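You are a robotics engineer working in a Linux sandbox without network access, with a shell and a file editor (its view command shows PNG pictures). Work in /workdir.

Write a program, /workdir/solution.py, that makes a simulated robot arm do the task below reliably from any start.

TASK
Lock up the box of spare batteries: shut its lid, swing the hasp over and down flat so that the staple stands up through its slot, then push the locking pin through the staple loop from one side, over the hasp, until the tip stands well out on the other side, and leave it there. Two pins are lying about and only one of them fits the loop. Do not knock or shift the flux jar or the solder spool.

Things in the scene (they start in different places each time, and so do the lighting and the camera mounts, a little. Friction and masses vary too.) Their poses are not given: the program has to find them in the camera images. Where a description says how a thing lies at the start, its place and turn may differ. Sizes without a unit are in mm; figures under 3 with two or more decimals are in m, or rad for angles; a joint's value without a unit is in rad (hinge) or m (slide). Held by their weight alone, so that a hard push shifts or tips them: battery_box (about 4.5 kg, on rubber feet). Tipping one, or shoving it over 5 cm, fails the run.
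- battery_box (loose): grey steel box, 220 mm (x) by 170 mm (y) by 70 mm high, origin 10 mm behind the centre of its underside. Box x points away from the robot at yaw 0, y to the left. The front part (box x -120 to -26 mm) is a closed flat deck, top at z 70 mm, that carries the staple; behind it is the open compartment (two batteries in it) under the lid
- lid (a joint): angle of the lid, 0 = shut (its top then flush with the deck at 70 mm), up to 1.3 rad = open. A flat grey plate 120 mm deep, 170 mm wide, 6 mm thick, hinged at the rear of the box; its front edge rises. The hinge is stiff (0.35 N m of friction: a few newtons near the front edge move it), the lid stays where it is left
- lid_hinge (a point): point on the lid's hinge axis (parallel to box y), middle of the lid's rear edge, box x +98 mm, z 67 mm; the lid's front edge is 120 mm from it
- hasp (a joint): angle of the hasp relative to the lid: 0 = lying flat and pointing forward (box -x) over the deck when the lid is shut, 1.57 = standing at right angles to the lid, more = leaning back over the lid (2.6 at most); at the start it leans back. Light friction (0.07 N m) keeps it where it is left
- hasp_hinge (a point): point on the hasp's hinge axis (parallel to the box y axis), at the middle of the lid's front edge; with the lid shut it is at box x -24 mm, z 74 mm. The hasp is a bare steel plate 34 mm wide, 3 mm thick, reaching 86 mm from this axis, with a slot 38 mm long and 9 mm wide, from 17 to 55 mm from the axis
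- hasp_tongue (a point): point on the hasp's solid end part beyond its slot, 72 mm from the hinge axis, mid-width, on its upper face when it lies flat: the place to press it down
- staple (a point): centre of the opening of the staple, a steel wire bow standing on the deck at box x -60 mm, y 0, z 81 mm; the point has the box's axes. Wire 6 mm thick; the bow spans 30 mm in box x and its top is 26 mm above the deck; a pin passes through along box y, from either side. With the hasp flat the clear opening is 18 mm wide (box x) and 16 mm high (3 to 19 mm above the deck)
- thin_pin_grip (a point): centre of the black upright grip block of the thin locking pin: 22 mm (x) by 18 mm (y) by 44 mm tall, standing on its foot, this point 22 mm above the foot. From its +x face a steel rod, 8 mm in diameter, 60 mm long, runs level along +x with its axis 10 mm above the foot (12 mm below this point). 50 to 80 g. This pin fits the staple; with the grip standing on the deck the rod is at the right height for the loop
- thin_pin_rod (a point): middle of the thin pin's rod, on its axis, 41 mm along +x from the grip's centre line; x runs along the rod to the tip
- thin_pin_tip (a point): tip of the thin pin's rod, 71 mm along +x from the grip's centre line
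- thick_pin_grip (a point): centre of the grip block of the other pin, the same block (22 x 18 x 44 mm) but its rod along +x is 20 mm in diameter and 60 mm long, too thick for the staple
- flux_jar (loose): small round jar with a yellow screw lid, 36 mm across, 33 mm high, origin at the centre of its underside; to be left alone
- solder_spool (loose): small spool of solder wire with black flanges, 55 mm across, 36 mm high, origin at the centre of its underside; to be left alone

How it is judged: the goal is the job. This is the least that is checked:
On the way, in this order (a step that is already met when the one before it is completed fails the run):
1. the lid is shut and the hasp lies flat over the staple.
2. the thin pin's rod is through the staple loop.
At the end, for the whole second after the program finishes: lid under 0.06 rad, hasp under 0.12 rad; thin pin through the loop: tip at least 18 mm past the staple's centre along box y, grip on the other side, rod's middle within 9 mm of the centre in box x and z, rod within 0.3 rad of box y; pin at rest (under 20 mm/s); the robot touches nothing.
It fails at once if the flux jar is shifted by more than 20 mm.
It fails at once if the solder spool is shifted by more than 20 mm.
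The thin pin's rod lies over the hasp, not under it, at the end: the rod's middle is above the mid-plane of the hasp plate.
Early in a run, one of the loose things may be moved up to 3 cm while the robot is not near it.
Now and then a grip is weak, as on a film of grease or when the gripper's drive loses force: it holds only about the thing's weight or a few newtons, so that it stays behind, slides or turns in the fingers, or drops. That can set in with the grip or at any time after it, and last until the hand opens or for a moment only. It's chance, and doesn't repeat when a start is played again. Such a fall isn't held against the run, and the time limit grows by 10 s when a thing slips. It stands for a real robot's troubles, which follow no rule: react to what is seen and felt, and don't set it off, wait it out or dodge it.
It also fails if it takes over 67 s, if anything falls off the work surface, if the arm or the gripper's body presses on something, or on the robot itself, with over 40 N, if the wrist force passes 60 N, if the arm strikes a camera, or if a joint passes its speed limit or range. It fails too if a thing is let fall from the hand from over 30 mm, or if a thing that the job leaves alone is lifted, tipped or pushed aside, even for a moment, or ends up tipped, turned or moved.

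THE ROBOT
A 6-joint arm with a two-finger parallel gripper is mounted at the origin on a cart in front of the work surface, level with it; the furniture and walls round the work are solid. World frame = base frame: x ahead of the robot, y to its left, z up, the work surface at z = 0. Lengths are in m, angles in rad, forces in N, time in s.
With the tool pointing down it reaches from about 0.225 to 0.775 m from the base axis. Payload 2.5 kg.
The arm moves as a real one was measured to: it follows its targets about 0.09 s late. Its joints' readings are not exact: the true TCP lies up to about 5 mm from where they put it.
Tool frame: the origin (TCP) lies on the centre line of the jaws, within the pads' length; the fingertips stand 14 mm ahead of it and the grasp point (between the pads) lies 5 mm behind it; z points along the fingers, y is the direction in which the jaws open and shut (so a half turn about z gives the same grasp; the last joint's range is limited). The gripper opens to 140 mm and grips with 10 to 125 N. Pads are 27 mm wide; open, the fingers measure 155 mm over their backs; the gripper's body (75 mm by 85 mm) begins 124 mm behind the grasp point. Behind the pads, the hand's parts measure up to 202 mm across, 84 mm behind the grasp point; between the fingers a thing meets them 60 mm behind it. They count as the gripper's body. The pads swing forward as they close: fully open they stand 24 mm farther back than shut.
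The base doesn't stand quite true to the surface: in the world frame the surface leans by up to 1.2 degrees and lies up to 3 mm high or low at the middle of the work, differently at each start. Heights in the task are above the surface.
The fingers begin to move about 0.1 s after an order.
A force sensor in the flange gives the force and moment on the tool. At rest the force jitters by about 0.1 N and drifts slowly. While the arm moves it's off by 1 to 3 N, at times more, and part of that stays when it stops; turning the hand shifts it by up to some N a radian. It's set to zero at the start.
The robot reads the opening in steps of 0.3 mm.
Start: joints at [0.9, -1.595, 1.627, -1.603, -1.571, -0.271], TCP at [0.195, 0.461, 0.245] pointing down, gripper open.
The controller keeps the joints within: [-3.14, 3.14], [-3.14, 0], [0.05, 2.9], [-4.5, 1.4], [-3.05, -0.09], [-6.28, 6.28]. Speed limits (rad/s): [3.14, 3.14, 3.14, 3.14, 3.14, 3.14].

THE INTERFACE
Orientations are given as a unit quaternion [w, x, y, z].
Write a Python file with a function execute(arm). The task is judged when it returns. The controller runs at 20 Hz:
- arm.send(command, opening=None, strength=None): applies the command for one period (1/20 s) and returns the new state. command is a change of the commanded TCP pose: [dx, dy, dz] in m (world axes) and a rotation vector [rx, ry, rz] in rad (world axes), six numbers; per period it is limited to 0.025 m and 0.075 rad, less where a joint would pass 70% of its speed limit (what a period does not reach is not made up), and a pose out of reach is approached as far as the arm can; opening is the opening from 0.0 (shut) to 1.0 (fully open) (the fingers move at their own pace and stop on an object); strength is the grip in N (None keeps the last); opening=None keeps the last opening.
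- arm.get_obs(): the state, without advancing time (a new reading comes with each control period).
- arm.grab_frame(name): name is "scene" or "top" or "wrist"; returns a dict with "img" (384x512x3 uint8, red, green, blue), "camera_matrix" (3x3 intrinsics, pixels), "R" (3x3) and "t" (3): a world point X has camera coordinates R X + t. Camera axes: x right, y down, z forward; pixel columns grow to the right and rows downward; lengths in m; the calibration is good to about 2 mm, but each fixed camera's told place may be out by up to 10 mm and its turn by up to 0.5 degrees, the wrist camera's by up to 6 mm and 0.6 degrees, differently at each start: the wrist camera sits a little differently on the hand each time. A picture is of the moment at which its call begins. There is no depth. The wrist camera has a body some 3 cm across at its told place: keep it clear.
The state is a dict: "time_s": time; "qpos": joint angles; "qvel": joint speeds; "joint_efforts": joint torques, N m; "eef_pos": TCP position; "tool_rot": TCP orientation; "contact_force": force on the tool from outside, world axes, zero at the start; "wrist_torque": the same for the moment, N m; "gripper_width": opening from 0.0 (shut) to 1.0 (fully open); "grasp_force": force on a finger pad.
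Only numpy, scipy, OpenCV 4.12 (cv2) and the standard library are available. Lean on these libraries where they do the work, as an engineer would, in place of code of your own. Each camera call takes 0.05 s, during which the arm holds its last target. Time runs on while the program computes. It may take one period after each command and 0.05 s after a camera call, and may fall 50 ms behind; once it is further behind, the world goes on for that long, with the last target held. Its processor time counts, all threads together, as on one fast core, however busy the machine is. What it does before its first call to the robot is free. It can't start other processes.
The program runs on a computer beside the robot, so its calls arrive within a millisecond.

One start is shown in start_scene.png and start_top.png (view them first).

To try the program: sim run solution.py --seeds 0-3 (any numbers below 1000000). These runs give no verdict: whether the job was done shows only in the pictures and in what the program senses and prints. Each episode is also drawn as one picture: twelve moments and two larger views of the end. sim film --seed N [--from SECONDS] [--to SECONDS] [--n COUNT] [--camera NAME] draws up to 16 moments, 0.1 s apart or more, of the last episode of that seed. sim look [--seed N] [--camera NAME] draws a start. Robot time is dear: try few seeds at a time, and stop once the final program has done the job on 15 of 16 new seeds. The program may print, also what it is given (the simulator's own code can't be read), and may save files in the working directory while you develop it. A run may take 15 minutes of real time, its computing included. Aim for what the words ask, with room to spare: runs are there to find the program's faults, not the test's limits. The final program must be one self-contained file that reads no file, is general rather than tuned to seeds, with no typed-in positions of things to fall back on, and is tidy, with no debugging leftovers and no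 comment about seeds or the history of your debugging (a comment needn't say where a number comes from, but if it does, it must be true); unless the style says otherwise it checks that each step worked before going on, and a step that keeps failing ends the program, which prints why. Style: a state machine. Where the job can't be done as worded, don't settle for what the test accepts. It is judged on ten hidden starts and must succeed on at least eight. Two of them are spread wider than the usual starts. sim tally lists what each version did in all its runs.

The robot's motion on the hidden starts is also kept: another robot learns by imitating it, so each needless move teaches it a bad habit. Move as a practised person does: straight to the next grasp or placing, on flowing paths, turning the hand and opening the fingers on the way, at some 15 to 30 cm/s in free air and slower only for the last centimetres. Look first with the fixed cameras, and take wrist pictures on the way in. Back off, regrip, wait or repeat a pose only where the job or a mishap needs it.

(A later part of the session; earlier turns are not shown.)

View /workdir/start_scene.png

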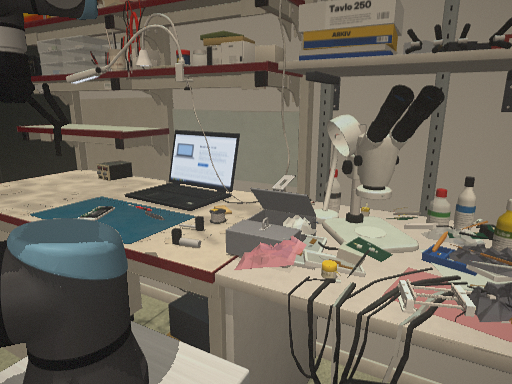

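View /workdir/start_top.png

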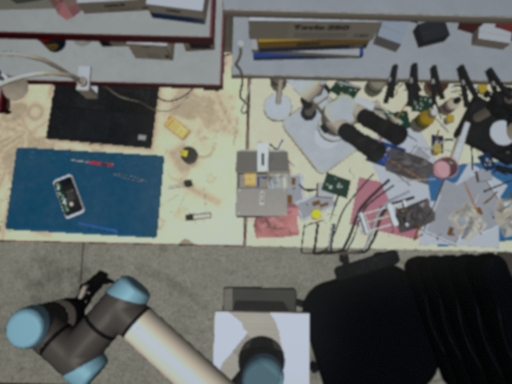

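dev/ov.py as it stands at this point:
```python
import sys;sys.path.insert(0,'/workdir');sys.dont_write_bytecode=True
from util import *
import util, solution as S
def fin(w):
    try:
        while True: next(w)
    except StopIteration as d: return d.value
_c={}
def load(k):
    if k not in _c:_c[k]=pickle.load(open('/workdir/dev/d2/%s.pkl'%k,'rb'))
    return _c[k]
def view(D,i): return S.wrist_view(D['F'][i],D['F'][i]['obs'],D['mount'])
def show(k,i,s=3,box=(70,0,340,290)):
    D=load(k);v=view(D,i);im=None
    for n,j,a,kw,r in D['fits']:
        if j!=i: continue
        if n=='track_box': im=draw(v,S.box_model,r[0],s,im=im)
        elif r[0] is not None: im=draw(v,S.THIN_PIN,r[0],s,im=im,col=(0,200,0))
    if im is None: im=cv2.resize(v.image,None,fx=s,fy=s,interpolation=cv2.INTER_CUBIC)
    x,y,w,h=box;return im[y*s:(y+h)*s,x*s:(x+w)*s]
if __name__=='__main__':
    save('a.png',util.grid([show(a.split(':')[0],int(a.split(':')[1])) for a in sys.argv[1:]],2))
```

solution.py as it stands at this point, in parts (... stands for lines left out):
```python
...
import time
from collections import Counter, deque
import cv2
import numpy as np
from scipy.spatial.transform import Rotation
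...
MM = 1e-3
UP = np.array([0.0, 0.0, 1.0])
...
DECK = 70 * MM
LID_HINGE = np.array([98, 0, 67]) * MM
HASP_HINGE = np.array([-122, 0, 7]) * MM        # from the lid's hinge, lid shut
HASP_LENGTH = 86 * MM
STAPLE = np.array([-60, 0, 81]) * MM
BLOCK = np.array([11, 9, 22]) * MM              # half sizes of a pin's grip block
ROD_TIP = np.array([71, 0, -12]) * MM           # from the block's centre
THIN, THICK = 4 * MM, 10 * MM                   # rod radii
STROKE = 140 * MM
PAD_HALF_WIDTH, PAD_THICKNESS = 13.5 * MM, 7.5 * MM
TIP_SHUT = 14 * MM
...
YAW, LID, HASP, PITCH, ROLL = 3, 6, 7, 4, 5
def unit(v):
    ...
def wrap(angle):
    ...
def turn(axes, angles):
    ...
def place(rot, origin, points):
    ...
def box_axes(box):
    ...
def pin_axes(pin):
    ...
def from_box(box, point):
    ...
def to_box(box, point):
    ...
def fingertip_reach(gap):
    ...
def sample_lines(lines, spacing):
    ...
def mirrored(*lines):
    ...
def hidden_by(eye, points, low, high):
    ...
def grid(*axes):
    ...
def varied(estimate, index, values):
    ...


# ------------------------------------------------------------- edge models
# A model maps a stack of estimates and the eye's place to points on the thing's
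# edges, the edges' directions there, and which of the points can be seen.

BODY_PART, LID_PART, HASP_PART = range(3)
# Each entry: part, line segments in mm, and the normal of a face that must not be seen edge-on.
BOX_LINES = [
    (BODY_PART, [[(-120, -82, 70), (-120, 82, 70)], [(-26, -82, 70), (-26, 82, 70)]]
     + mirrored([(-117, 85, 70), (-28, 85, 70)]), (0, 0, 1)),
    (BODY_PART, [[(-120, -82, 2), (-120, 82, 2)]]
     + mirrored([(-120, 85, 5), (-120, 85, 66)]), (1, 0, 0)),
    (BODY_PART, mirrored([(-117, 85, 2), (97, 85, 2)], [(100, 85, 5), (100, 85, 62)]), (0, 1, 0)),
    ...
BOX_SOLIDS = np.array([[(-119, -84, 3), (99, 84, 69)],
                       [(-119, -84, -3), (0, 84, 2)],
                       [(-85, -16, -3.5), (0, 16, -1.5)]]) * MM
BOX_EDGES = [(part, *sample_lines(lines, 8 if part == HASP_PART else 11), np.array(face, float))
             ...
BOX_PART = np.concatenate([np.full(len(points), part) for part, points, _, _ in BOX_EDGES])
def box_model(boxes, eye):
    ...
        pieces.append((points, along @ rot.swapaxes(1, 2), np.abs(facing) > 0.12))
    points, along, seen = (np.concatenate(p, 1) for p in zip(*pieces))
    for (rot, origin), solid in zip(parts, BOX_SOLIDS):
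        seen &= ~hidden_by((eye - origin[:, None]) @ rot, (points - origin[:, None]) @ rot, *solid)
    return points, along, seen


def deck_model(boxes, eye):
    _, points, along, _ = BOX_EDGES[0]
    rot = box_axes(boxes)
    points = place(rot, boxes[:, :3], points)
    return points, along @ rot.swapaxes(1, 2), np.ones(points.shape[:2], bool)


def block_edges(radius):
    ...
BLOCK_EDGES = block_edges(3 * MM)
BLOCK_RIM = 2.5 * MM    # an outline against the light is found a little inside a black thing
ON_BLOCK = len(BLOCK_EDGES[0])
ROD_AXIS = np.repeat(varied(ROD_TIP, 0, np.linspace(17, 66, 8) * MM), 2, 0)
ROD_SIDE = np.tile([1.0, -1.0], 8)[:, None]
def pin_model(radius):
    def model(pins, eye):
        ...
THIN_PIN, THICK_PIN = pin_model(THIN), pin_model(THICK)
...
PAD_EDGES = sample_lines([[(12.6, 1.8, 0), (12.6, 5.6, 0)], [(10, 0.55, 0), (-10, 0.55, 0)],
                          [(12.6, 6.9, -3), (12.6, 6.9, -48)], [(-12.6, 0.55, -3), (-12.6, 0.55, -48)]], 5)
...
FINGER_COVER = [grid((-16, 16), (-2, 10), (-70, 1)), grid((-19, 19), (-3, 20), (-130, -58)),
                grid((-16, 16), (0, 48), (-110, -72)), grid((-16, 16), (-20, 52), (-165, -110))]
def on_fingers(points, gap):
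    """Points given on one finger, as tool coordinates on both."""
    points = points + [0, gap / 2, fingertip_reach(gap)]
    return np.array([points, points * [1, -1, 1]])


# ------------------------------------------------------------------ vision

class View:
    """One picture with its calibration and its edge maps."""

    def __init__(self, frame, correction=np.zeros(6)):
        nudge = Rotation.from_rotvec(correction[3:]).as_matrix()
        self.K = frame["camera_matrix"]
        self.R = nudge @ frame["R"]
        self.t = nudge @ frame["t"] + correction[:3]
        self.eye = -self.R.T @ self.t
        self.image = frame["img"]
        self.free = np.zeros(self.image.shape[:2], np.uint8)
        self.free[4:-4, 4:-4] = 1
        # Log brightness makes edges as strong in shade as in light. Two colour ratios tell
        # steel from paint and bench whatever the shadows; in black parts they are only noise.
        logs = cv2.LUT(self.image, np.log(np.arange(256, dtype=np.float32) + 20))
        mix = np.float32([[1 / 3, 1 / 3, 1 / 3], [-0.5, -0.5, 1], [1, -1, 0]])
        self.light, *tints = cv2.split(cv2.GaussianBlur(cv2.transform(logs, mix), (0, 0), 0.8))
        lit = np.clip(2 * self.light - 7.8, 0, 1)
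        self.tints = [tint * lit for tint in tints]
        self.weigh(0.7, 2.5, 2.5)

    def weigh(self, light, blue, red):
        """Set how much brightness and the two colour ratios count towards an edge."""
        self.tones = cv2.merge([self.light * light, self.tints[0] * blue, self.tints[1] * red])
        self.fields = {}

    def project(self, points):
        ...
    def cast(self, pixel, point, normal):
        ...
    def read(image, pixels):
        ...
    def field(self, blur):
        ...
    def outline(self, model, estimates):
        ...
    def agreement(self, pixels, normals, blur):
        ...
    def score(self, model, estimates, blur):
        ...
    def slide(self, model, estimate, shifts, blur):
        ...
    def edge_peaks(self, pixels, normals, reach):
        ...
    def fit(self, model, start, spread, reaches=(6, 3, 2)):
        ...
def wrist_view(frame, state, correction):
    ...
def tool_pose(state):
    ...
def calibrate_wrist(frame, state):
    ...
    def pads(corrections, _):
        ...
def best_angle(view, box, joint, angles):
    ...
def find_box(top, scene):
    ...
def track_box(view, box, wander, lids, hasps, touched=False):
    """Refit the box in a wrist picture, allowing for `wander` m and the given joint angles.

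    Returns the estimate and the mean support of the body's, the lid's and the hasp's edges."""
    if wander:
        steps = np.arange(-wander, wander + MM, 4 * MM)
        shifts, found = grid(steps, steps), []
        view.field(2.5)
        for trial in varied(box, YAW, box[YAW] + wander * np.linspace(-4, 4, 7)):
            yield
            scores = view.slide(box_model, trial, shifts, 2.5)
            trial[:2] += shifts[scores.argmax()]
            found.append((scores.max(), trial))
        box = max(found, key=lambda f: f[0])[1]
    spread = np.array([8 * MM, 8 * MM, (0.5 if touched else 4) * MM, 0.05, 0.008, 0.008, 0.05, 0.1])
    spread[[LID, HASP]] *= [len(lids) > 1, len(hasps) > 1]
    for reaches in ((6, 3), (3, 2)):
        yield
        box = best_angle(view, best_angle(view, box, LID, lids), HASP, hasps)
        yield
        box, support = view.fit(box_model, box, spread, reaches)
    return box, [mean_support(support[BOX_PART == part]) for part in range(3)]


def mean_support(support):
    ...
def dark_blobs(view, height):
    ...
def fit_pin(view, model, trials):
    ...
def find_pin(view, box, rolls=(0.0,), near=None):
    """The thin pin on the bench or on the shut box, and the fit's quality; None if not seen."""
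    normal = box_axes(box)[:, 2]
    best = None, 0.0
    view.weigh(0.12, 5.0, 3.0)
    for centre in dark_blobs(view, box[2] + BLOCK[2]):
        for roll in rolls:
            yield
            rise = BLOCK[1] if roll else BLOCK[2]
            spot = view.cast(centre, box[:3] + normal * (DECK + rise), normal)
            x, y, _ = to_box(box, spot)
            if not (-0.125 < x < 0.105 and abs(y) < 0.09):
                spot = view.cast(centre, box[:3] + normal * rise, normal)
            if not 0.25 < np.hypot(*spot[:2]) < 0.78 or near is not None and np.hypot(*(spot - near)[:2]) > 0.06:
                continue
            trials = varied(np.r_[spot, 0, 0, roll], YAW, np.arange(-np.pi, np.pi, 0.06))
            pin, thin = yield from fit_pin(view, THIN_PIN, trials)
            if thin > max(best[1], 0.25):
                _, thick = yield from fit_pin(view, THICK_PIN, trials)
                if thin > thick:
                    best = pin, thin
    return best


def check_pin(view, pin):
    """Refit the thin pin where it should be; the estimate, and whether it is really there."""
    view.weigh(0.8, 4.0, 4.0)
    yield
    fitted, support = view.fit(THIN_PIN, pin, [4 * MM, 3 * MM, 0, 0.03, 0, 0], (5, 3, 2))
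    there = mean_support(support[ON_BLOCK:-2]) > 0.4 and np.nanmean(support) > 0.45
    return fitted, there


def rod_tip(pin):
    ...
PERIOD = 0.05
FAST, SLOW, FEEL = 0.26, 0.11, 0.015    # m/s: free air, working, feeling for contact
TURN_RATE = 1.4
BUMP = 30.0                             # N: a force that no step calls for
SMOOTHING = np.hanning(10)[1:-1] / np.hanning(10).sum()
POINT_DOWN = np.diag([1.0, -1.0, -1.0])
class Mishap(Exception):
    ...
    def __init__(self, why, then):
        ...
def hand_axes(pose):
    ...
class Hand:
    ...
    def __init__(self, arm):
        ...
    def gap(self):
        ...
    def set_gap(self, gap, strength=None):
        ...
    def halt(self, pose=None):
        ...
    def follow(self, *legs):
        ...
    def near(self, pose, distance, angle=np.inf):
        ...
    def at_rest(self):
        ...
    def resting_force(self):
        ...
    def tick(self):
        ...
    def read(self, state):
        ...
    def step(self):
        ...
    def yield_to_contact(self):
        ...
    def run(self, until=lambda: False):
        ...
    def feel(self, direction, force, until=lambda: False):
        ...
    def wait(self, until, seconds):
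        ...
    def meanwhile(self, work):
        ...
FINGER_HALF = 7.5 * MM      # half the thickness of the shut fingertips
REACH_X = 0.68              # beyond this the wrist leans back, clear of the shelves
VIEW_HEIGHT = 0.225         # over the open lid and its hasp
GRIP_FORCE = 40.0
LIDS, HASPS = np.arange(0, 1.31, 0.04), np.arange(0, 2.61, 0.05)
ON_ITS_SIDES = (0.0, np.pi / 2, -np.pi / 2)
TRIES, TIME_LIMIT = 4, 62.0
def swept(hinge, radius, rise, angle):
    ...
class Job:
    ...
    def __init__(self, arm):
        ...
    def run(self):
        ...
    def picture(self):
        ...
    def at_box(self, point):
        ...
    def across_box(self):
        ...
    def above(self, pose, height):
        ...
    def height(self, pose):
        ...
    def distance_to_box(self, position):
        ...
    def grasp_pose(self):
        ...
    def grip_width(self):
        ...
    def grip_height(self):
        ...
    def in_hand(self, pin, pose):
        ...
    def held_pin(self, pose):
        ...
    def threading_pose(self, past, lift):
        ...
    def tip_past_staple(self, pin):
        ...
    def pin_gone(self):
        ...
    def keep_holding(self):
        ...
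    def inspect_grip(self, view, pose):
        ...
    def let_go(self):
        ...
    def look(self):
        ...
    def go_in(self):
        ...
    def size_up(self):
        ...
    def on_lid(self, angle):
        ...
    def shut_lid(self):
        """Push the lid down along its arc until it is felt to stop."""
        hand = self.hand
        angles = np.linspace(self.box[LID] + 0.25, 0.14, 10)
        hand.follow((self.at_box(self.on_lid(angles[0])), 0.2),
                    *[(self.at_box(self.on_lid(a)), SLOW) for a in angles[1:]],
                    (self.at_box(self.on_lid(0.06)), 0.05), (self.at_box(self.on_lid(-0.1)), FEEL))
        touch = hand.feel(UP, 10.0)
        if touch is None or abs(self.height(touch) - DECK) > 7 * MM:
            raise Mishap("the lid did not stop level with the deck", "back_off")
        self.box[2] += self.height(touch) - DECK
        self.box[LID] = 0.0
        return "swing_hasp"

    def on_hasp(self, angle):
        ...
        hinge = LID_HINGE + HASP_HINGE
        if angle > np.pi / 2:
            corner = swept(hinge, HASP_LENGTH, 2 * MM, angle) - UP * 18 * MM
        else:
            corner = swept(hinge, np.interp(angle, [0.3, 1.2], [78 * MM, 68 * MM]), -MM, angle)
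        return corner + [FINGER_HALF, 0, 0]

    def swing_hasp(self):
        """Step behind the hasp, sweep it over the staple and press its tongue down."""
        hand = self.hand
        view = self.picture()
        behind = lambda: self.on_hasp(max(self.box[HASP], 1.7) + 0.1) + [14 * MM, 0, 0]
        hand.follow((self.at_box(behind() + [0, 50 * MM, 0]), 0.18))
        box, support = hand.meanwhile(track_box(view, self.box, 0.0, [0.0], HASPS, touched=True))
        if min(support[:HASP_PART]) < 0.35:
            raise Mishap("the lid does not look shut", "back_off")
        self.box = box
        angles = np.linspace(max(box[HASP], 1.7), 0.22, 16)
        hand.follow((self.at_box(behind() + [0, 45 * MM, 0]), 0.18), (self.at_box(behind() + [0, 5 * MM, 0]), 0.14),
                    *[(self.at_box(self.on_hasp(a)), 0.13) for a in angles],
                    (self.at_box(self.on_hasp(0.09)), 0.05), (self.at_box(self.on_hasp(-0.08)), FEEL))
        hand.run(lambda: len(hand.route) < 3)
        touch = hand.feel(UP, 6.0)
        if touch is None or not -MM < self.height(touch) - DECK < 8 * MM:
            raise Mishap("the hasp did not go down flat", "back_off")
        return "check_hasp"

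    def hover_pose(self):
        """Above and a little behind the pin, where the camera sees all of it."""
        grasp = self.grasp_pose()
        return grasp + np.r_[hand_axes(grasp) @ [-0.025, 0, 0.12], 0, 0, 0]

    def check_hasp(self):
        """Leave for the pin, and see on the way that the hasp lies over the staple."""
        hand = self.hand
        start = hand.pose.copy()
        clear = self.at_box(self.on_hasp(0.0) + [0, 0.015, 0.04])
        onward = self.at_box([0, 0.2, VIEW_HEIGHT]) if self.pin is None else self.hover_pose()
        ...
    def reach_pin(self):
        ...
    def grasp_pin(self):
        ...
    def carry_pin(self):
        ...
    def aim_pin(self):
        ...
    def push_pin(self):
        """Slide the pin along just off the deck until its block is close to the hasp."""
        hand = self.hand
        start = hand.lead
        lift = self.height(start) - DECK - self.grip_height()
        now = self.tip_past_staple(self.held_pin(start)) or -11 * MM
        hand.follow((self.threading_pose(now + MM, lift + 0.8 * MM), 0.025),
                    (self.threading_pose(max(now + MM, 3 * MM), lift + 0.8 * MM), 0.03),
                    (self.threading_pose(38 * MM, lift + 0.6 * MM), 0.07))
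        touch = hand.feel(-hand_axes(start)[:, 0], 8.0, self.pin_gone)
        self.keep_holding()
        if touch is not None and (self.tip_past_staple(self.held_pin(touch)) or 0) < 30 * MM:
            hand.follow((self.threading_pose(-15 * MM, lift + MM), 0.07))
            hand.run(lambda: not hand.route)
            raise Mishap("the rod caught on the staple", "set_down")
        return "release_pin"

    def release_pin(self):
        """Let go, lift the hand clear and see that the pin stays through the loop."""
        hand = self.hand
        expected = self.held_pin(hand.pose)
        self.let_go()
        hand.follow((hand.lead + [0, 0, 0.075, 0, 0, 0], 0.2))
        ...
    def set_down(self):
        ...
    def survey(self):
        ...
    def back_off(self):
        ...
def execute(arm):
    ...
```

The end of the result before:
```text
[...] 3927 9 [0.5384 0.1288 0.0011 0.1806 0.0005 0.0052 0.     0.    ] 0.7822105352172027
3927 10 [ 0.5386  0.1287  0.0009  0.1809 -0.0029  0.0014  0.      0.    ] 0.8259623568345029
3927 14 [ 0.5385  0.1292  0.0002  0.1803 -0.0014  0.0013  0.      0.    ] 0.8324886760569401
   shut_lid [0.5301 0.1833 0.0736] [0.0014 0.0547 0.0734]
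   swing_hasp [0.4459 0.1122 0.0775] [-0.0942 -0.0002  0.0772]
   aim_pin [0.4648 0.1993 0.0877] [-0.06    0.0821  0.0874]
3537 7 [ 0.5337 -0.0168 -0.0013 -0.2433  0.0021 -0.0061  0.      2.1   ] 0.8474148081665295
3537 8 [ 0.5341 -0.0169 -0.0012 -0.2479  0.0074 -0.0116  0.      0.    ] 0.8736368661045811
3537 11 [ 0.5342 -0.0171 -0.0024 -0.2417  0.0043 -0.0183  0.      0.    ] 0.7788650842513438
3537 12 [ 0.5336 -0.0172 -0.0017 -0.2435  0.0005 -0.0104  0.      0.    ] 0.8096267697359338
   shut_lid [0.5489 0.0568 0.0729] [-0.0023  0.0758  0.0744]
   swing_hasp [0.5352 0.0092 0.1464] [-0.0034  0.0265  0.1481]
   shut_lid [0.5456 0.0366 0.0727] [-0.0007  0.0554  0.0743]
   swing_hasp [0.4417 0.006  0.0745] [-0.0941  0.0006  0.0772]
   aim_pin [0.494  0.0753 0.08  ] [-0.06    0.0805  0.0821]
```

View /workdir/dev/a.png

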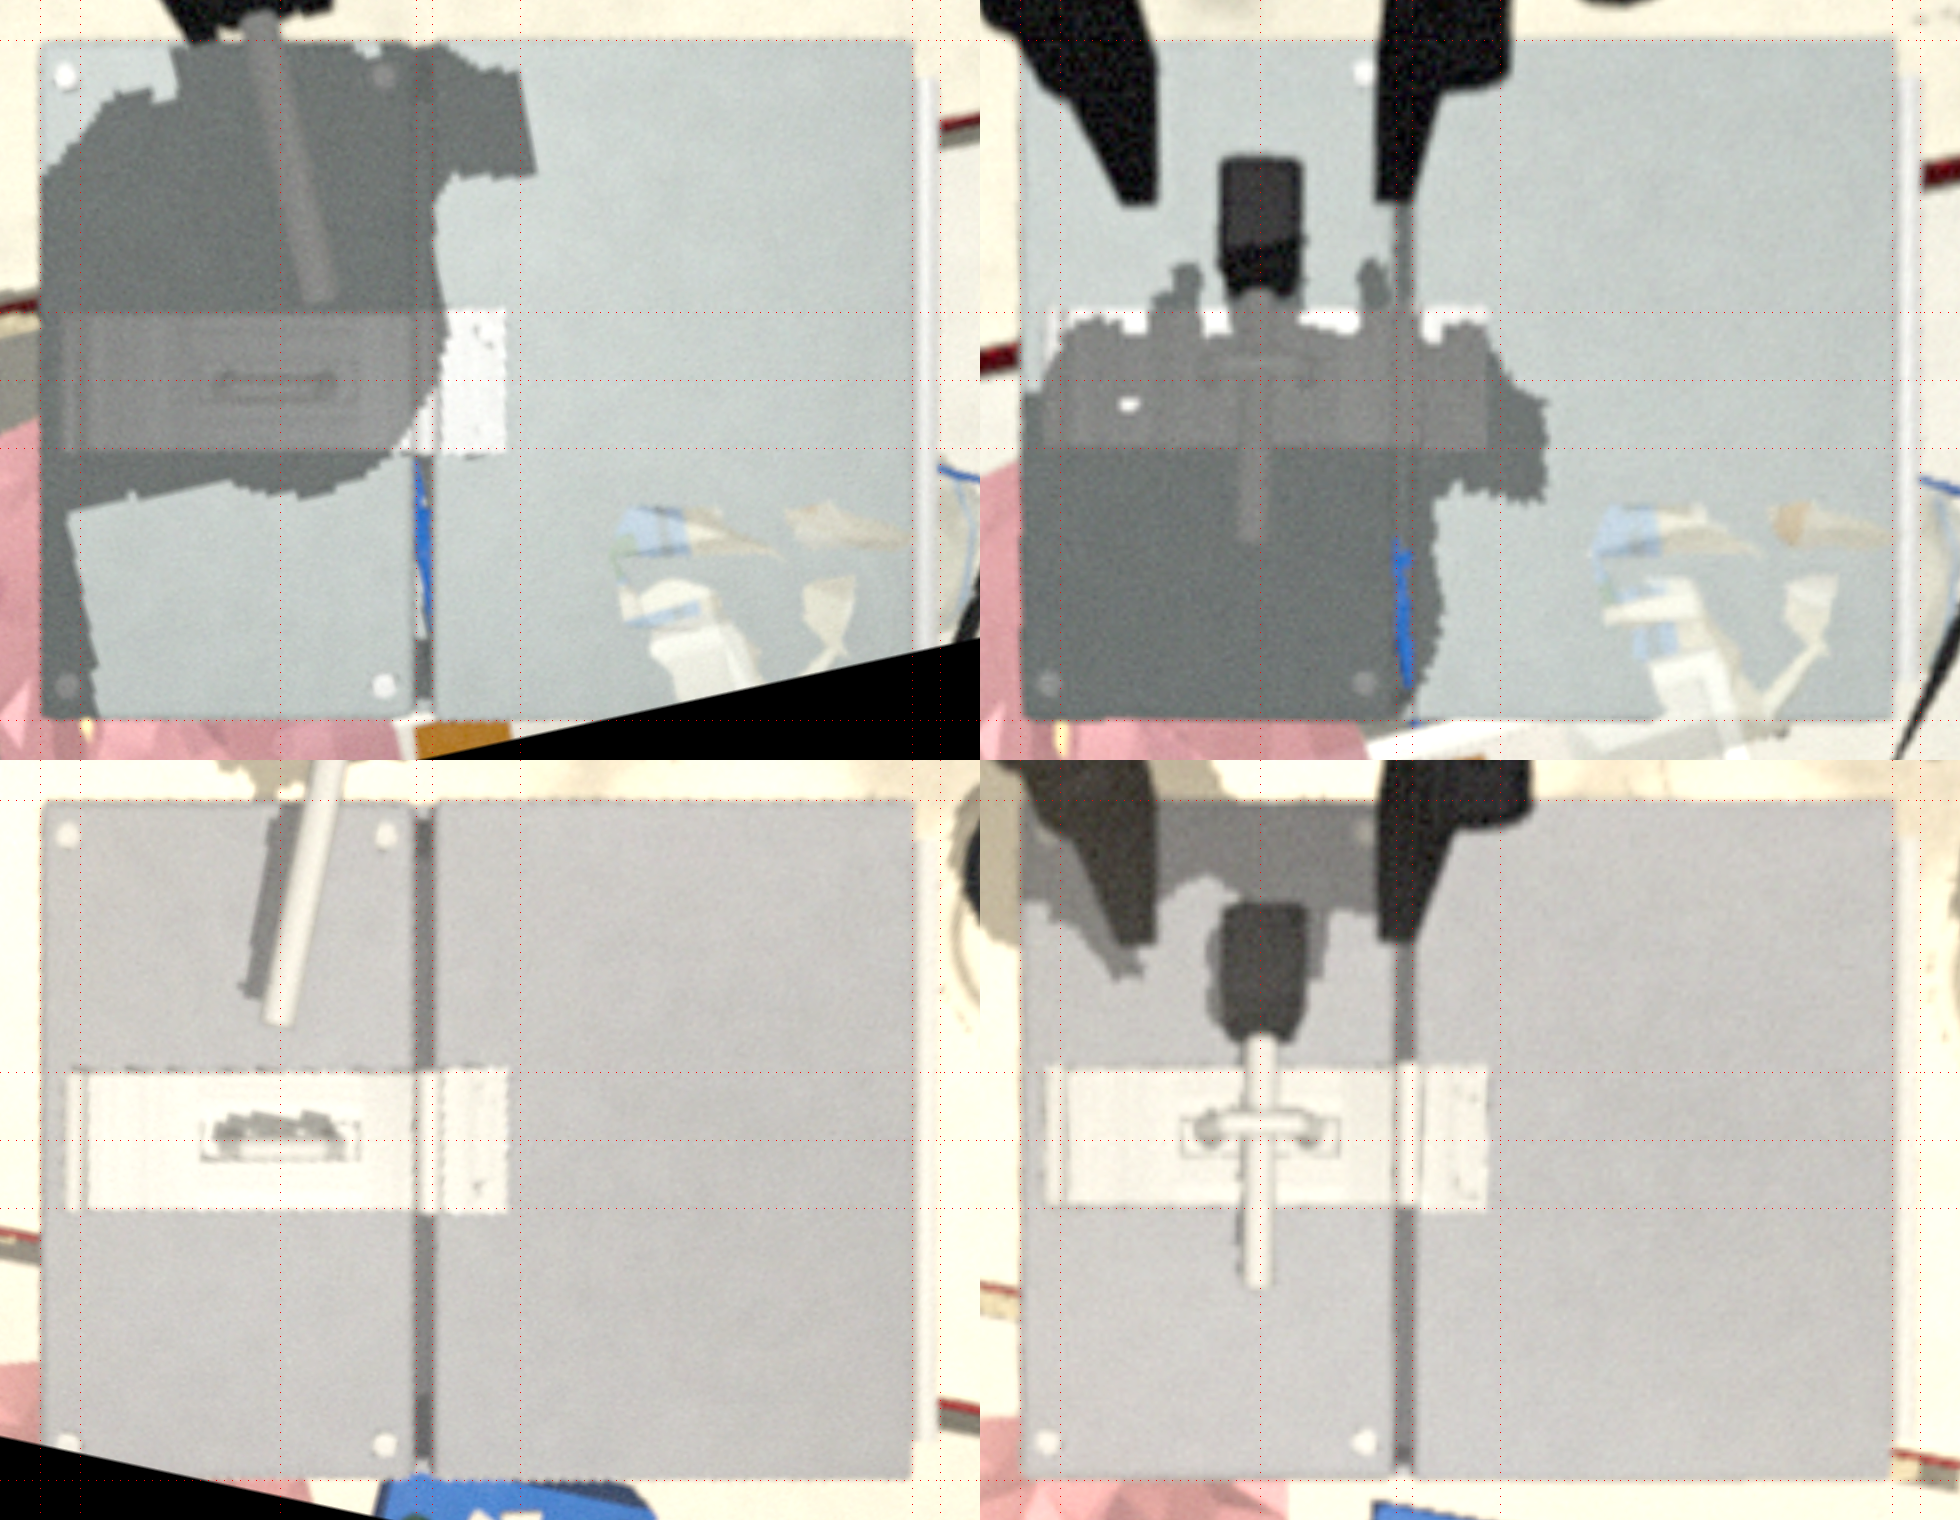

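```bash
cd /workdir; export OPENBLAS_NUM_THREADS=1; python3 - <<'E'
s=open('solution.py').read()
a=s.index("# Each entry: part, line");b=s.index("def deck_model")
s=s[:a]+'''# Each entry: part, line segments in mm, the normal of a face that must not be seen edge-on,
# and a radius in mm for round bars, whose outline lies to one side of the line.
BOX_LINES = [
    (BODY_PART, [[(-119.6, -82, 70), (-119.6, 82, 70)], [(-26.3, -82, 70), (-26.3, 82, 70)]]
     + mirrored([(-117, 84.6, 70), (-28, 84.6, 70)]), (0, 0, 1), 0),
    (BODY_PART, [[(-120, -82, 2), (-120, 82, 2)]] + mirrored([(-120, 85, 5), (-120, 85, 66)]), (1, 0, 0), 0),
    (BODY_PART, mirrored([(-117, 85, 2), (97, 85, 2)], [(100, 85, 5), (100, 85, 62)]), (0, 1, 0), 0),
    (LID_PART, [[(-119.7, -82, 3), (-119.7, 82, 3)], [(-0.3, -82, 2.5), (-0.3, 82, 2.5)]]
     + mirrored([(-118, 84.6, 3), (-2, 84.6, 3)]), (0, 0, 1), 0),
    (HASP_PART, [[(-55, -4, -2.5), (-55, 4, -2.5)], [(-17, -4, -2.5), (-17, 4, -2.5)]]
     + mirrored([(-84, 17, -2.5), (-3, 17, -2.5)], [(-53, 4.5, -2.5), (-19, 4.5, -2.5)]), (0, 0, 1), 0),
    (HASP_PART, mirrored([(-86, -16, -1), (-86, 16, -1)]), (1, 0, 1), 3)]
BOX_SOLIDS = np.array([[(-119, -84, 3), (97, 84, 69)],
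                       [(-119, -84, -3), (0, 84, 2)],
                       [(-88, -17, -4), (0, 17, -1)]]) * MM
BOX_EDGES = [(part, *sample_lines(lines, 6 if part == HASP_PART else 11), np.array(face, float), radius * MM)
             for part, lines, face, radius in BOX_LINES]
BOX_PART = np.concatenate([np.full(len(edges[1]), edges[0]) for edges in BOX_EDGES])


def box_model(boxes, eye):
    body = box_axes(boxes), boxes[:, :3]
    lid = body[0] @ turn("y", boxes[:, [LID]]), body[1] + body[0] @ LID_HINGE
    hasp = lid[0] @ turn("y", boxes[:, [HASP]]), lid[1] + lid[0] @ HASP_HINGE
    parts = body, lid, hasp
    pieces = []
    for part, points, along, face, radius in BOX_EDGES:
        rot, origin = parts[part]
        points, along = place(rot, origin, points), along @ rot.swapaxes(1, 2)
        sight = unit(eye - points)
        if radius:
            points = points + radius * unit(np.cross(along, sight))
        pieces.append((points, along, np.abs(np.einsum("mni,mi->mn", sight, rot @ face)) > 0.12))
    points, along, seen = (np.concatenate(p, 1) for p in zip(*pieces))
    for part, ((rot, origin), solid) in enumerate(zip(parts, BOX_SOLIDS)):
        hidden = hidden_by((eye - origin[:, None]) @ rot, (points - origin[:, None]) @ rot, *solid)
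        seen &= ~hidden | (BOX_PART == part) & (part != BODY_PART)
    return points, along, seen


'''+s[b:]
s=s.replace("_, points, along, _ = BOX_EDGES[0]","points, along = BOX_EDGES[0][1:3]")
s=s.replace("""sight, rot @ face)) > 0.12))""","""sight, rot @ face)) > 0.12))""")
s=s.replace("""        if radius:
            points = points + radius * unit(np.cross(along, sight))
        pieces.append((points, along, np.abs(np.einsum("mni,mi->mn", sight, rot @ face)) > 0.12))
""","""        seen = np.abs(np.einsum("mni,mi->mn", sight, rot @ face)) > 0.12
        if radius:
            points, seen = points + radius * unit(np.cross(along, sight)), np.ones_like(seen)
        pieces.append((points, along, seen))
""").replace("(1, 0, 1), 3)]","(0, 0, 1), 3)]")
s=s.replace("(0.5 if touched else 4) * MM","(1.5 if touched else 4) * MM")
s=s.replace("""    view.weigh(0.12, 5.0, 3.0)
    for centre""","""    for centre""")
s=s.replace("""            if not (-0.125 < x < 0.105 and abs(y) < 0.09):
                spot""","""            on_box = -0.125 < x < 0.105 and abs(y) < 0.09
            if not on_box:
                spot""")
s=s.replace("""            trials = varied(np.r_[spot""","""            view.weigh(*(STEEL_ON_BOX if on_box else STEEL_ON_BENCH))
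            trials = varied(np.r_[spot""")
s=s.replace("view.weigh(0.8, 4.0, 4.0)","view.weigh(*STEEL_ON_BOX)")
s=s.replace("""        self.weigh(0.7, 2.5, 2.5)
""","""        self.weights = None
        self.weigh(0.7, 3.0, 3.0)
""")
s=s.replace("""        self.tones = cv2.merge([self.light * light, self.tints[0] * blue, self.tints[1] * red])
        self.fields = {}
""","""        if self.weights != (light, blue, red):
            self.weights = light, blue, red
            self.tones = cv2.merge([self.light * light, self.tints[0] * blue, self.tints[1] * red])
            self.fields = {}
""")
s=s.replace("class View:",'''# Weights of brightness, blue against yellow, and red against green in telling an edge.
STEEL_ON_BENCH, STEEL_ON_BOX = (0.12, 5.0, 3.0), (1.2, 5.0, 5.0)


class View:''')
open('solution.py','w').write(s)
E
cd dev; cat > rp.py <<'E'
from ov import *
import time
def replay(k,pins=True):
    D=load(k);F=D['F'];b=S.find_box(S.View(F[0]),S.View(F[1]));print(k,b);out={}
    for n,i,a,kw,r in D['fits']:
        v=view(D,i)
        if n=='track_box':
            b=b.copy()
            if kw.get('touched'): b[6]=0
            if F[i]['state'] in('check_hasp',): b[7]=0
            b,q=fin(S.track_box(v,b,*a[1:],**kw));print(' ',i,F[i]['state'],b,np.array(q));out[i]=draw(v,S.box_model,b,3)[:870,210:1230]
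        elif n=='find_pin' and pins and i<15:
            p,q=fin(S.find_pin(v,b,*a[1:]));print('     find',i,p,round(q,2))
        elif n=='check_pin' and pins:
            p,q=fin(S.check_pin(v,*a));_,s=v.fit(S.THIN_PIN,p,[1e-5,0,0,0,0,0],(2,));print('     check',i,(p-a[0])[:4],q,S.mean_support(s[:S.ON_BLOCK]).round(2),S.mean_support(s[S.ON_BLOCK:-2]).round(2),s[-2:])
    for (s0,_,_,r,_),(s1,*_) in zip(D['L'],D['L'][1:]):
        if s0!=s1 and s0 in('shut_lid','swing_hasp','aim_pin'): print('  ',s0,S.to_box(b,r['eef_pos']-[0,0,.014]))
    return out
if __name__=='__main__':
    o=[replay(k) for k in sys.argv[1:]]
    save('a.png',util.grid([o[0][4],o[0][5],o[-1][4],o[-1][5]],2))
E
python3 rp.py 3747 3927 3537
```

View /workdir/dev/a.png

```text
3747 [ 0.5643  0.0201  0.     -0.2018  0.      0.      0.76    2.1   ]
     find 3 [0.4429 0.1826 0.022  1.3223 0.     0.    ] 0.64
  4 size_up [ 0.5648  0.0222  0.0038 -0.192   0.0118 -0.0197  0.7672  2.188 ] [0.7813 0.6327 0.6431]
  5 swing_hasp [ 0.5647  0.0213  0.005  -0.194   0.0067 -0.0239  0.      2.2668] [0.8216 0.6814 0.4687]
  6 check_hasp [ 0.5649  0.0208  0.0055 -0.1957  0.0047 -0.0238  0.      0.0347] [0.8711 0.7632 0.4715]
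     find 7 [0.4523 0.1953 0.0256 1.3254 0.     0.    ] 0.89
     check 8 [-0.0002 -0.0027  0.     -0.0028] True 0.28 0.97 [0.     0.0028]
  9 aim_pin [ 0.5651  0.0212  0.0053 -0.1954  0.0107 -0.0279  0.      0.    ] [0.7941 0.7183 0.5237]
     check 9 [ 0.0008 -0.0001  0.      0.0025] True 0.29 0.84 [0.1824 0.0547]
     check 10 [-0.0002 -0.0016  0.     -0.0173] True 0.79 0.51 [0.4174 0.3576]
     find 11 [ 0.5107  0.0619  0.0963 -1.7918  0.      0.    ] 0.47
     find 12 [ 0.5104  0.0617  0.0962 -1.7847  0.      0.    ] 0.27
     find 13 None 0.0
     find 14 [ 0.5107  0.0618  0.0963 -1.7848  0.      0.    ] 0.46
   shut_lid [0.0006 0.0551 0.0702]
   swing_hasp [-0.0938  0.0007  0.076 ]
   aim_pin [-0.0598  0.0796  0.0768]
3927 [0.5275 0.141  0.     0.1852 0.     0.     0.55   2.1   ]
     find 3 [ 0.5488  0.314   0.022  -2.8417  0.      0.    ] 0.46
  4 size_up [ 0.54    0.13    0.0082  0.1802  0.0067 -0.0051  0.5439  2.0618] [0.7182 0.5904 0.6332]
  5 swing_hasp [ 0.5416  0.1309  0.0085  0.1825  0.0199 -0.0302  0.      2.0289] [0.6469 0.4603 0.4843]
  6 check_hasp [ 0.5405  0.1303  0.0074  0.1791  0.0207 -0.0359  0.     -0.0147] [0.8457 0.6373 0.4557]
     find 7 [ 0.5409  0.2958  0.0329 -2.8424  0.      0.    ] 0.45
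     check 8 [-0.0007 -0.0002  0.      0.0014] True 0.2 0.89 [0.9233 0.9263]
  9 aim_pin [ 0.5392  0.1295  0.0025  0.1816  0.0136 -0.0089  0.      0.    ] [0.8895 0.7458 0.6455]
     check 9 [ 0.0003 -0.0001  0.     -0.0026] True 0.18 0.62 [0.8688 0.8683]
     check 10 [-0.0001 -0.      0.     -0.012 ] False 0.73 0.4 [0.8142 0.8386]
     find 11 None 0.0
     find 12 [ 0.4734  0.1511  0.0942 -1.3986  0.      0.    ] 0.38
     find 13 None 0.0
     find 14 [ 0.4734  0.1517  0.0942 -1.4134  0.      0.    ] 0.32
   shut_lid [0.0016 0.0553 0.0705]
   swing_hasp [-0.094   0.0007  0.0761]
   aim_pin [-0.0595  0.083   0.0849]
3537 [ 0.5362 -0.0221  0.     -0.1693  0.      0.      0.69    2.1   ]
     find 3 [ 0.5339  0.2018  0.022  -2.8787  0.      0.    ] 0.66
  4 size_up [ 0.5395  0.0032 -0.0009 -0.1707  0.0037 -0.0035  0.647   1.9023] [0.8251 0.8915 0.4789]
  5 swing_hasp [ 0.5405  0.0043  0.0004 -0.1656  0.0087 -0.0126  0.      2.1639] [0.8397 0.8161 0.5955]
  6 size_up [ 0.5336 -0.0158  0.0002 -0.2424  0.0084 -0.0144  0.0292  1.9453] [0.9386 0.8054 0.6329]
  7 swing_hasp [ 0.534  -0.0167  0.     -0.2437  0.0083 -0.012   0.      1.9595] [0.8137 0.8233 0.6232]
  8 check_hasp [ 0.5342 -0.017   0.0004 -0.2496  0.0082 -0.0146  0.      0.0437] [0.9311 0.7771 0.618 ]
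     find 9 [ 0.5343  0.2075  0.0242 -2.8624  0.      0.    ] 0.71
     check 10 [-0.0002  0.0002  0.     -0.0007] True 0.27 0.97 [0.4811 0.3889]
  11 aim_pin [ 0.5344 -0.0165 -0.0002 -0.2383  0.0187 -0.0228  0.      0.    ] [0.8137 0.6902 0.5926]
     check 11 [ 0.0005  0.0007  0.     -0.0022] True 0.33 0.93 [0.1074 0.1747]
     check 12 [ 0.0003 -0.0012  0.     -0.0038] True 0.84 0.57 [0.6005 0.5895]
   shut_lid [-0.0019  0.0764  0.0714]
   swing_hasp [-0.0027  0.0287  0.1461]
   shut_lid [-0.0004  0.056   0.0717]
   swing_hasp [-0.094   0.0018  0.0764]
   aim_pin [-0.0594  0.0816  0.0794]
```

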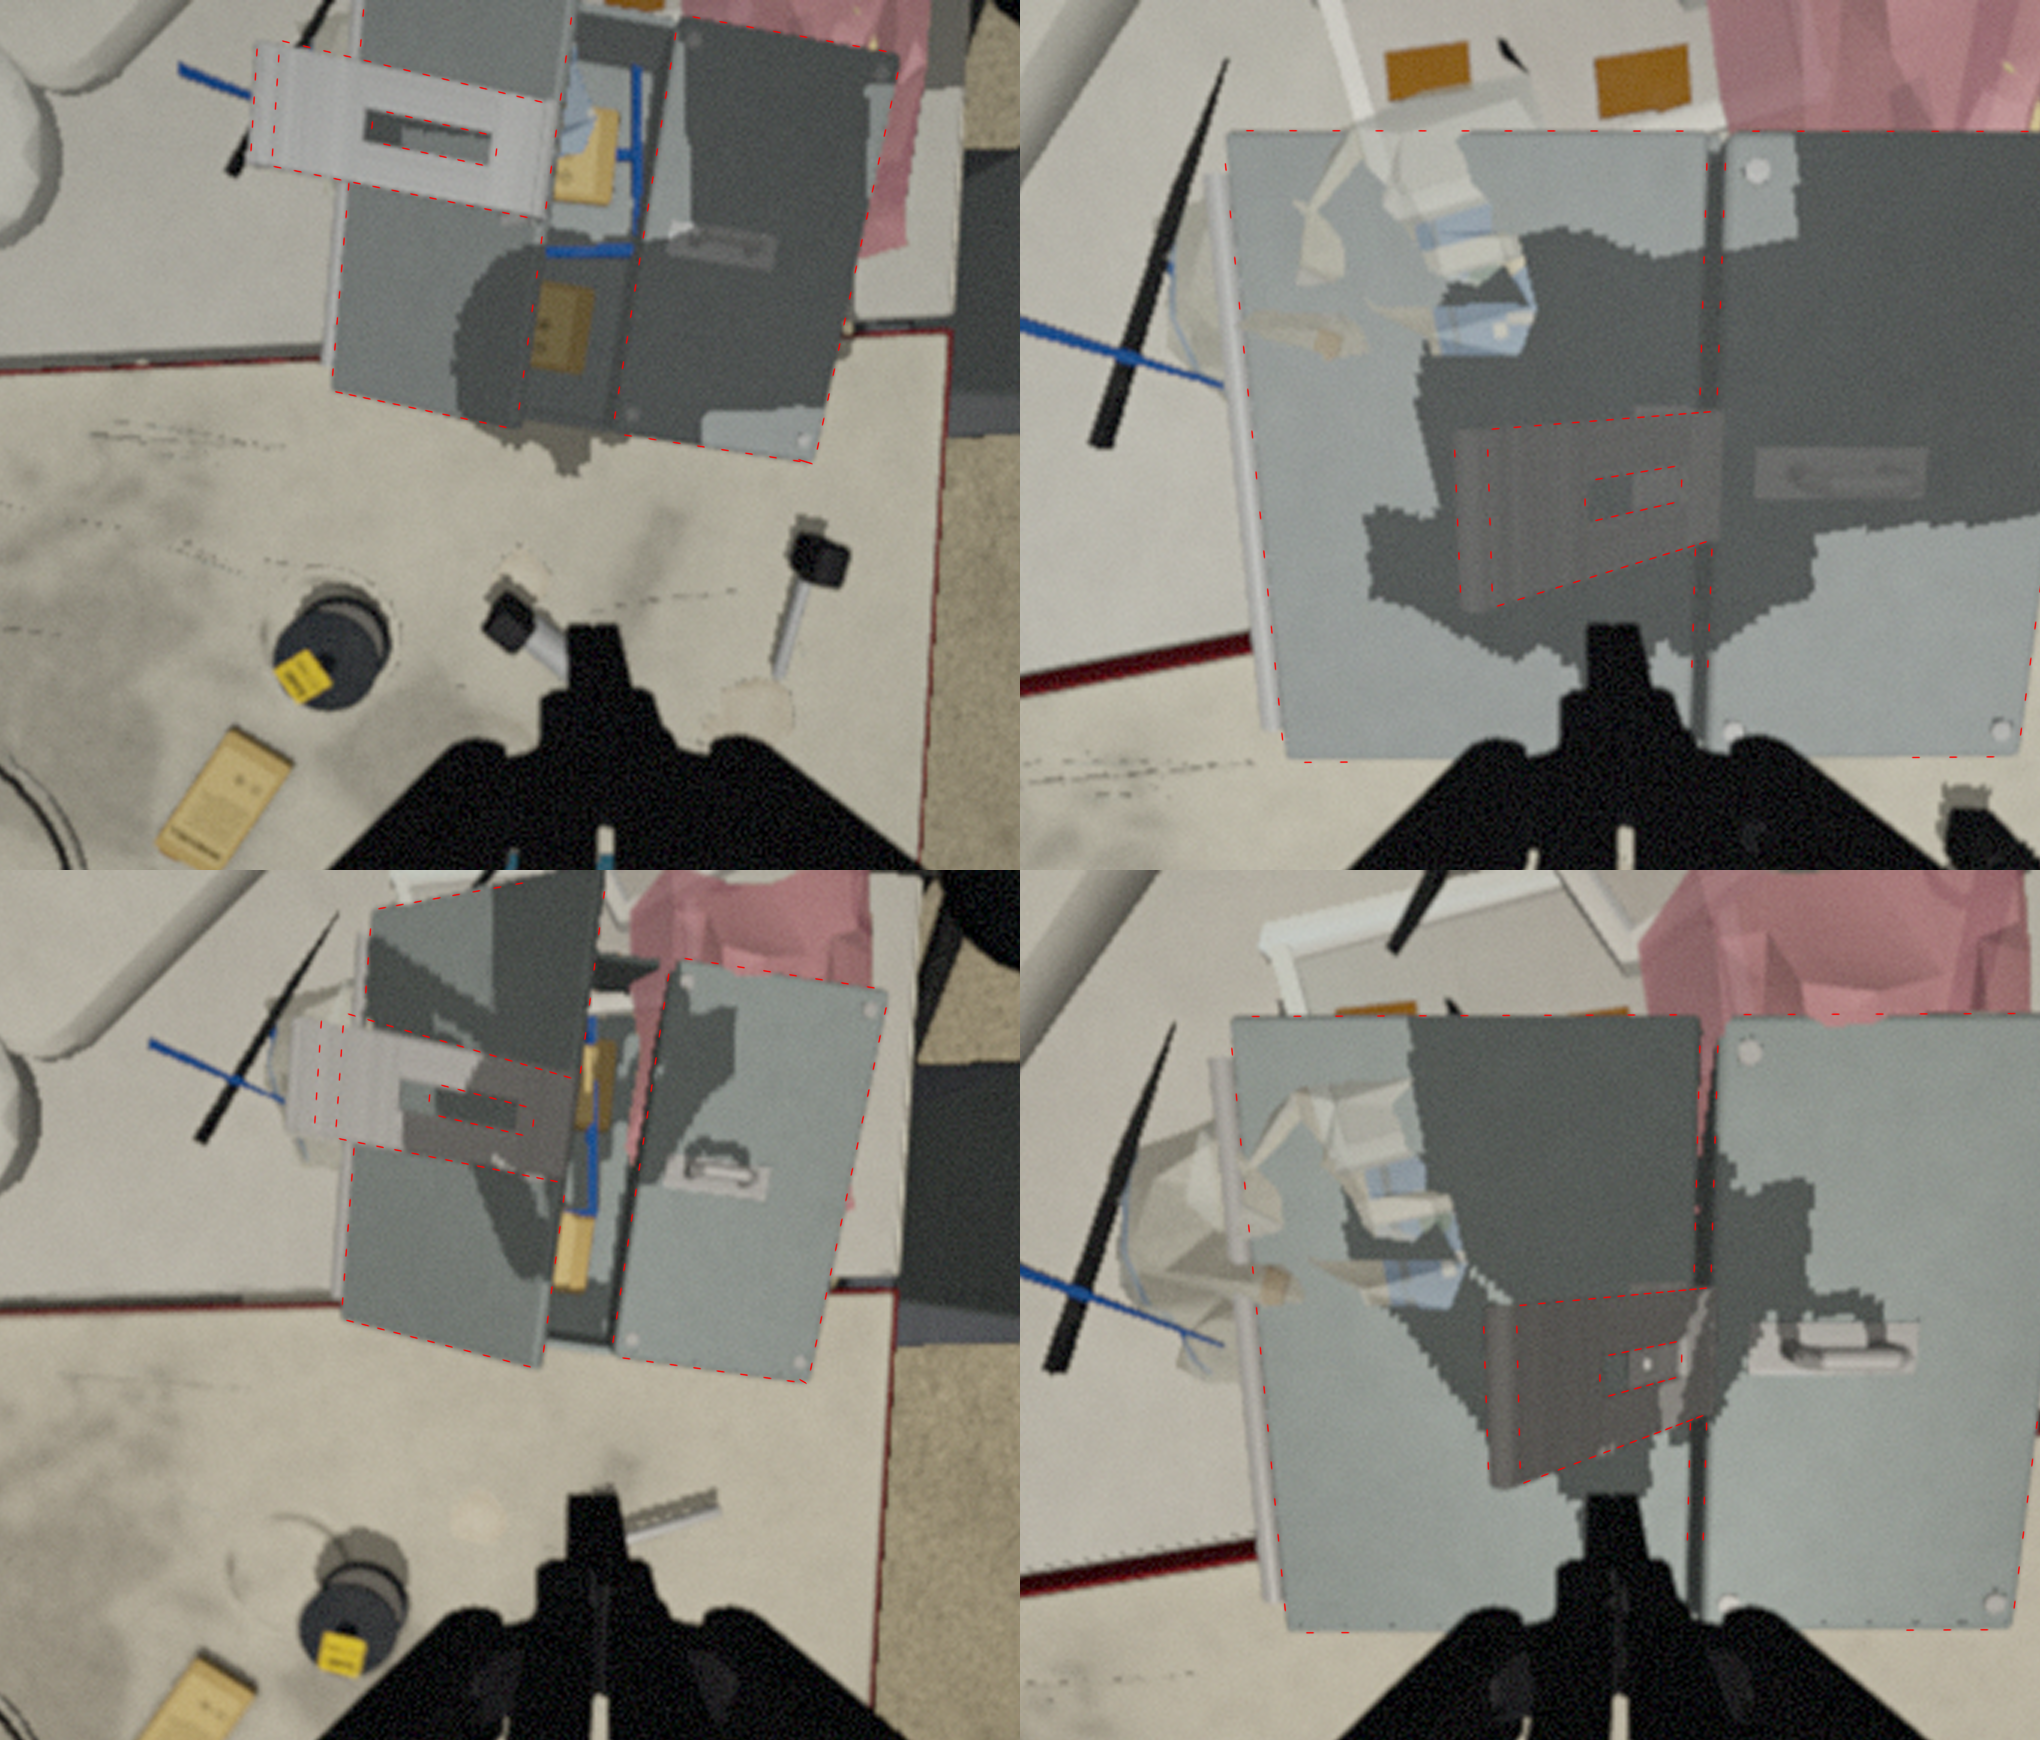

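```bash
cd /workdir; export OPENBLAS_NUM_THREADS=1; python3 - <<'E'
s=open('solution.py').read()
s=s.replace("""    (LID_PART, [[(-119.7""","""    (BODY_PART, [[(103, -73, 67), (103, 73, 67)]], (0, 0, 1), 3),
    (LID_PART, [[(-119.7""")
s=s.replace("84.6","84.8").replace("-119.6","-119.8")
open('solution.py','w').write(s)
E
cd dev; python3 rp.py 3747 3927 3537 | grep -v "find\|check "; cat > t_ind.py <<'E'
from ov import *
for k in sys.argv[1:]:
    D=load(k);b0=[f[4][0] for f in D['fits'] if f[0]=='track_box'][-1].copy();b0[4:6]=0;b0[2]-=.002;print(k)
    for i,f in enumerate(D['F'][:16]):
        if f['state'] in('check_hasp','aim_pin','release_pin','survey'):
            v=view(D,i);b,s=v.fit(S.box_model,b0,[.01,.01,.005,.05,.01,.01,0,0],(6,3,2,2));print('  ',i,f['state'][:6],b[:6],np.nanmean(s).round(2),np.isfinite(s).sum())
E
python3 t_ind.py 3747 3927 3537
```

```text
3747 [ 0.5645  0.02    0.     -0.2018  0.      0.      0.76    2.1   ]
  4 size_up [ 0.5647  0.0221  0.0029 -0.1923  0.0119 -0.0198  0.7718  2.1894] [0.7746 0.6113 0.6445]
  5 swing_hasp [ 0.5643  0.0213  0.0039 -0.1937  0.006  -0.0197  0.      2.2666] [0.707  0.5871 0.4455]
  6 check_hasp [ 0.5649  0.0206  0.005  -0.1941 -0.0001 -0.0213  0.      0.033 ] [0.7135 0.7338 0.4706]
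  9 aim_pin [ 0.5647  0.0212  0.0042 -0.1949  0.0105 -0.0216  0.      0.    ] [0.7074 0.6033 0.5168]
   shut_lid [0.0006 0.0551 0.0714]
   swing_hasp [-0.0939  0.0007  0.0765]
   aim_pin [-0.0598  0.0795  0.0776]
3927 [0.5278 0.141  0.     0.1854 0.     0.     0.55   2.1   ]
  4 size_up [ 0.5381  0.1297  0.0009  0.1813  0.0094 -0.0064  0.5714  1.9766] [0.8695 0.7878 0.6502]
  5 swing_hasp [0.5382 0.129  0.0018 0.1807 0.0013 0.0021 0.     1.9991] [0.7891 0.7064 0.4425]
  6 check_hasp [ 0.5383  0.1288  0.0024  0.1765 -0.0003  0.0055  0.      0.0123] [0.8415 0.7076 0.5036]
  9 aim_pin [0.5384 0.1289 0.0019 0.1813 0.0036 0.005  0.     0.    ] [0.8003 0.7308 0.6433]
   shut_lid [0.0014 0.0553 0.0715]
   swing_hasp [-0.0943  0.0005  0.0753]
   aim_pin [-0.0601  0.0828  0.0852]
3537 [ 0.5363 -0.0222  0.     -0.1701  0.      0.      0.69    2.1   ]
  4 size_up [ 0.5394  0.0031 -0.0018 -0.1711  0.0029 -0.0026  0.6463  1.8861] [0.7972 0.8796 0.4808]
  5 swing_hasp [ 0.5402  0.0044 -0.0004 -0.1656  0.0085 -0.0098  0.      2.1634] [0.7554 0.7604 0.5744]
  6 size_up [ 0.5332 -0.0158 -0.0011 -0.2428  0.0087 -0.0107  0.034   1.9369] [0.8568 0.7804 0.63  ]
  7 swing_hasp [ 0.5339 -0.0165 -0.0006 -0.244   0.0096 -0.0097  0.      1.9575] [0.7393 0.7874 0.6061]
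  8 check_hasp [ 0.5341 -0.0167 -0.0003 -0.2493  0.0104 -0.0115  0.      0.0455] [0.7845 0.7268 0.6319]
  11 aim_pin [ 0.5343 -0.0166 -0.0008 -0.2384  0.0197 -0.0205  0.      0.    ] [0.7099 0.6659 0.5917]
   shut_lid [-0.002   0.0765  0.0719]
   swing_hasp [-0.0029  0.0288  0.1467]
   shut_lid [-0.0005  0.0561  0.0722]
   swing_hasp [-0.0941  0.0019  0.0767]
   aim_pin [-0.0596  0.0817  0.0798]
3747
   6 check_ [ 0.5641  0.0205  0.0057 -0.1942 -0.0026 -0.009 ] 0.62 140
   9 aim_pi [ 0.5643  0.0211  0.0042 -0.1951  0.0082 -0.0123] 0.6 146
   10 releas [ 0.5643  0.0208  0.0048 -0.1956  0.0007 -0.006 ] 0.58 138
   11 survey [ 0.5645  0.0208  0.0046 -0.1958  0.0006 -0.0041] 0.62 146
   12 survey [ 0.5641  0.0205  0.0044 -0.1924  0.0006 -0.0038] 0.55 125
   13 survey [ 0.5665  0.0204  0.004  -0.1988  0.      0.    ] nan 0
   14 survey [ 0.5647  0.021   0.004  -0.1933  0.0026 -0.0065] 0.64 160
   15 survey [ 0.5648  0.0209  0.0038 -0.1938  0.0014 -0.0054] 0.65 160
3927
   6 check_ [ 0.5383  0.1287  0.0024  0.176  -0.0011  0.0046] 0.67 138
   9 aim_pi [0.5385 0.1289 0.0018 0.1814 0.0033 0.003 ] 0.72 154
   10 releas [ 0.5384  0.1288  0.0018  0.1778 -0.0041  0.0031] 0.7 144
   11 survey [ 0.5385  0.1289  0.0016  0.178  -0.0031  0.0029] 0.72 148
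   12 survey [ 0.5384  0.1287  0.0019  0.1845 -0.002   0.0028] 0.67 123
   13 survey [0.5402 0.1295 0.0012 0.18   0.     0.    ] nan 0
   14 survey [ 0.5385  0.1292  0.0011  0.1802 -0.0005  0.0013] 0.74 160
3537
   8 check_ [ 0.5336 -0.017   0.0003 -0.2508  0.0046 -0.0047] 0.7 142
   11 aim_pi [ 0.5339 -0.017  -0.0007 -0.2384  0.0124 -0.013 ] 0.63 152
   12 releas [ 0.5334 -0.0173 -0.0004 -0.2466  0.0015 -0.0041] 0.7 144
/workdir/dev/t_ind.py:6: RuntimeWarning: Mean of empty slice
  v=view(D,i);b,s=v.fit(S.box_model,b0,[.01,.01,.005,.05,.01,.01,0,0],(6,3,2,2));print('  ',i,f['state'][:6],b[:6],np.nanmean(s).round(2),np.isfinite(s).sum())
```

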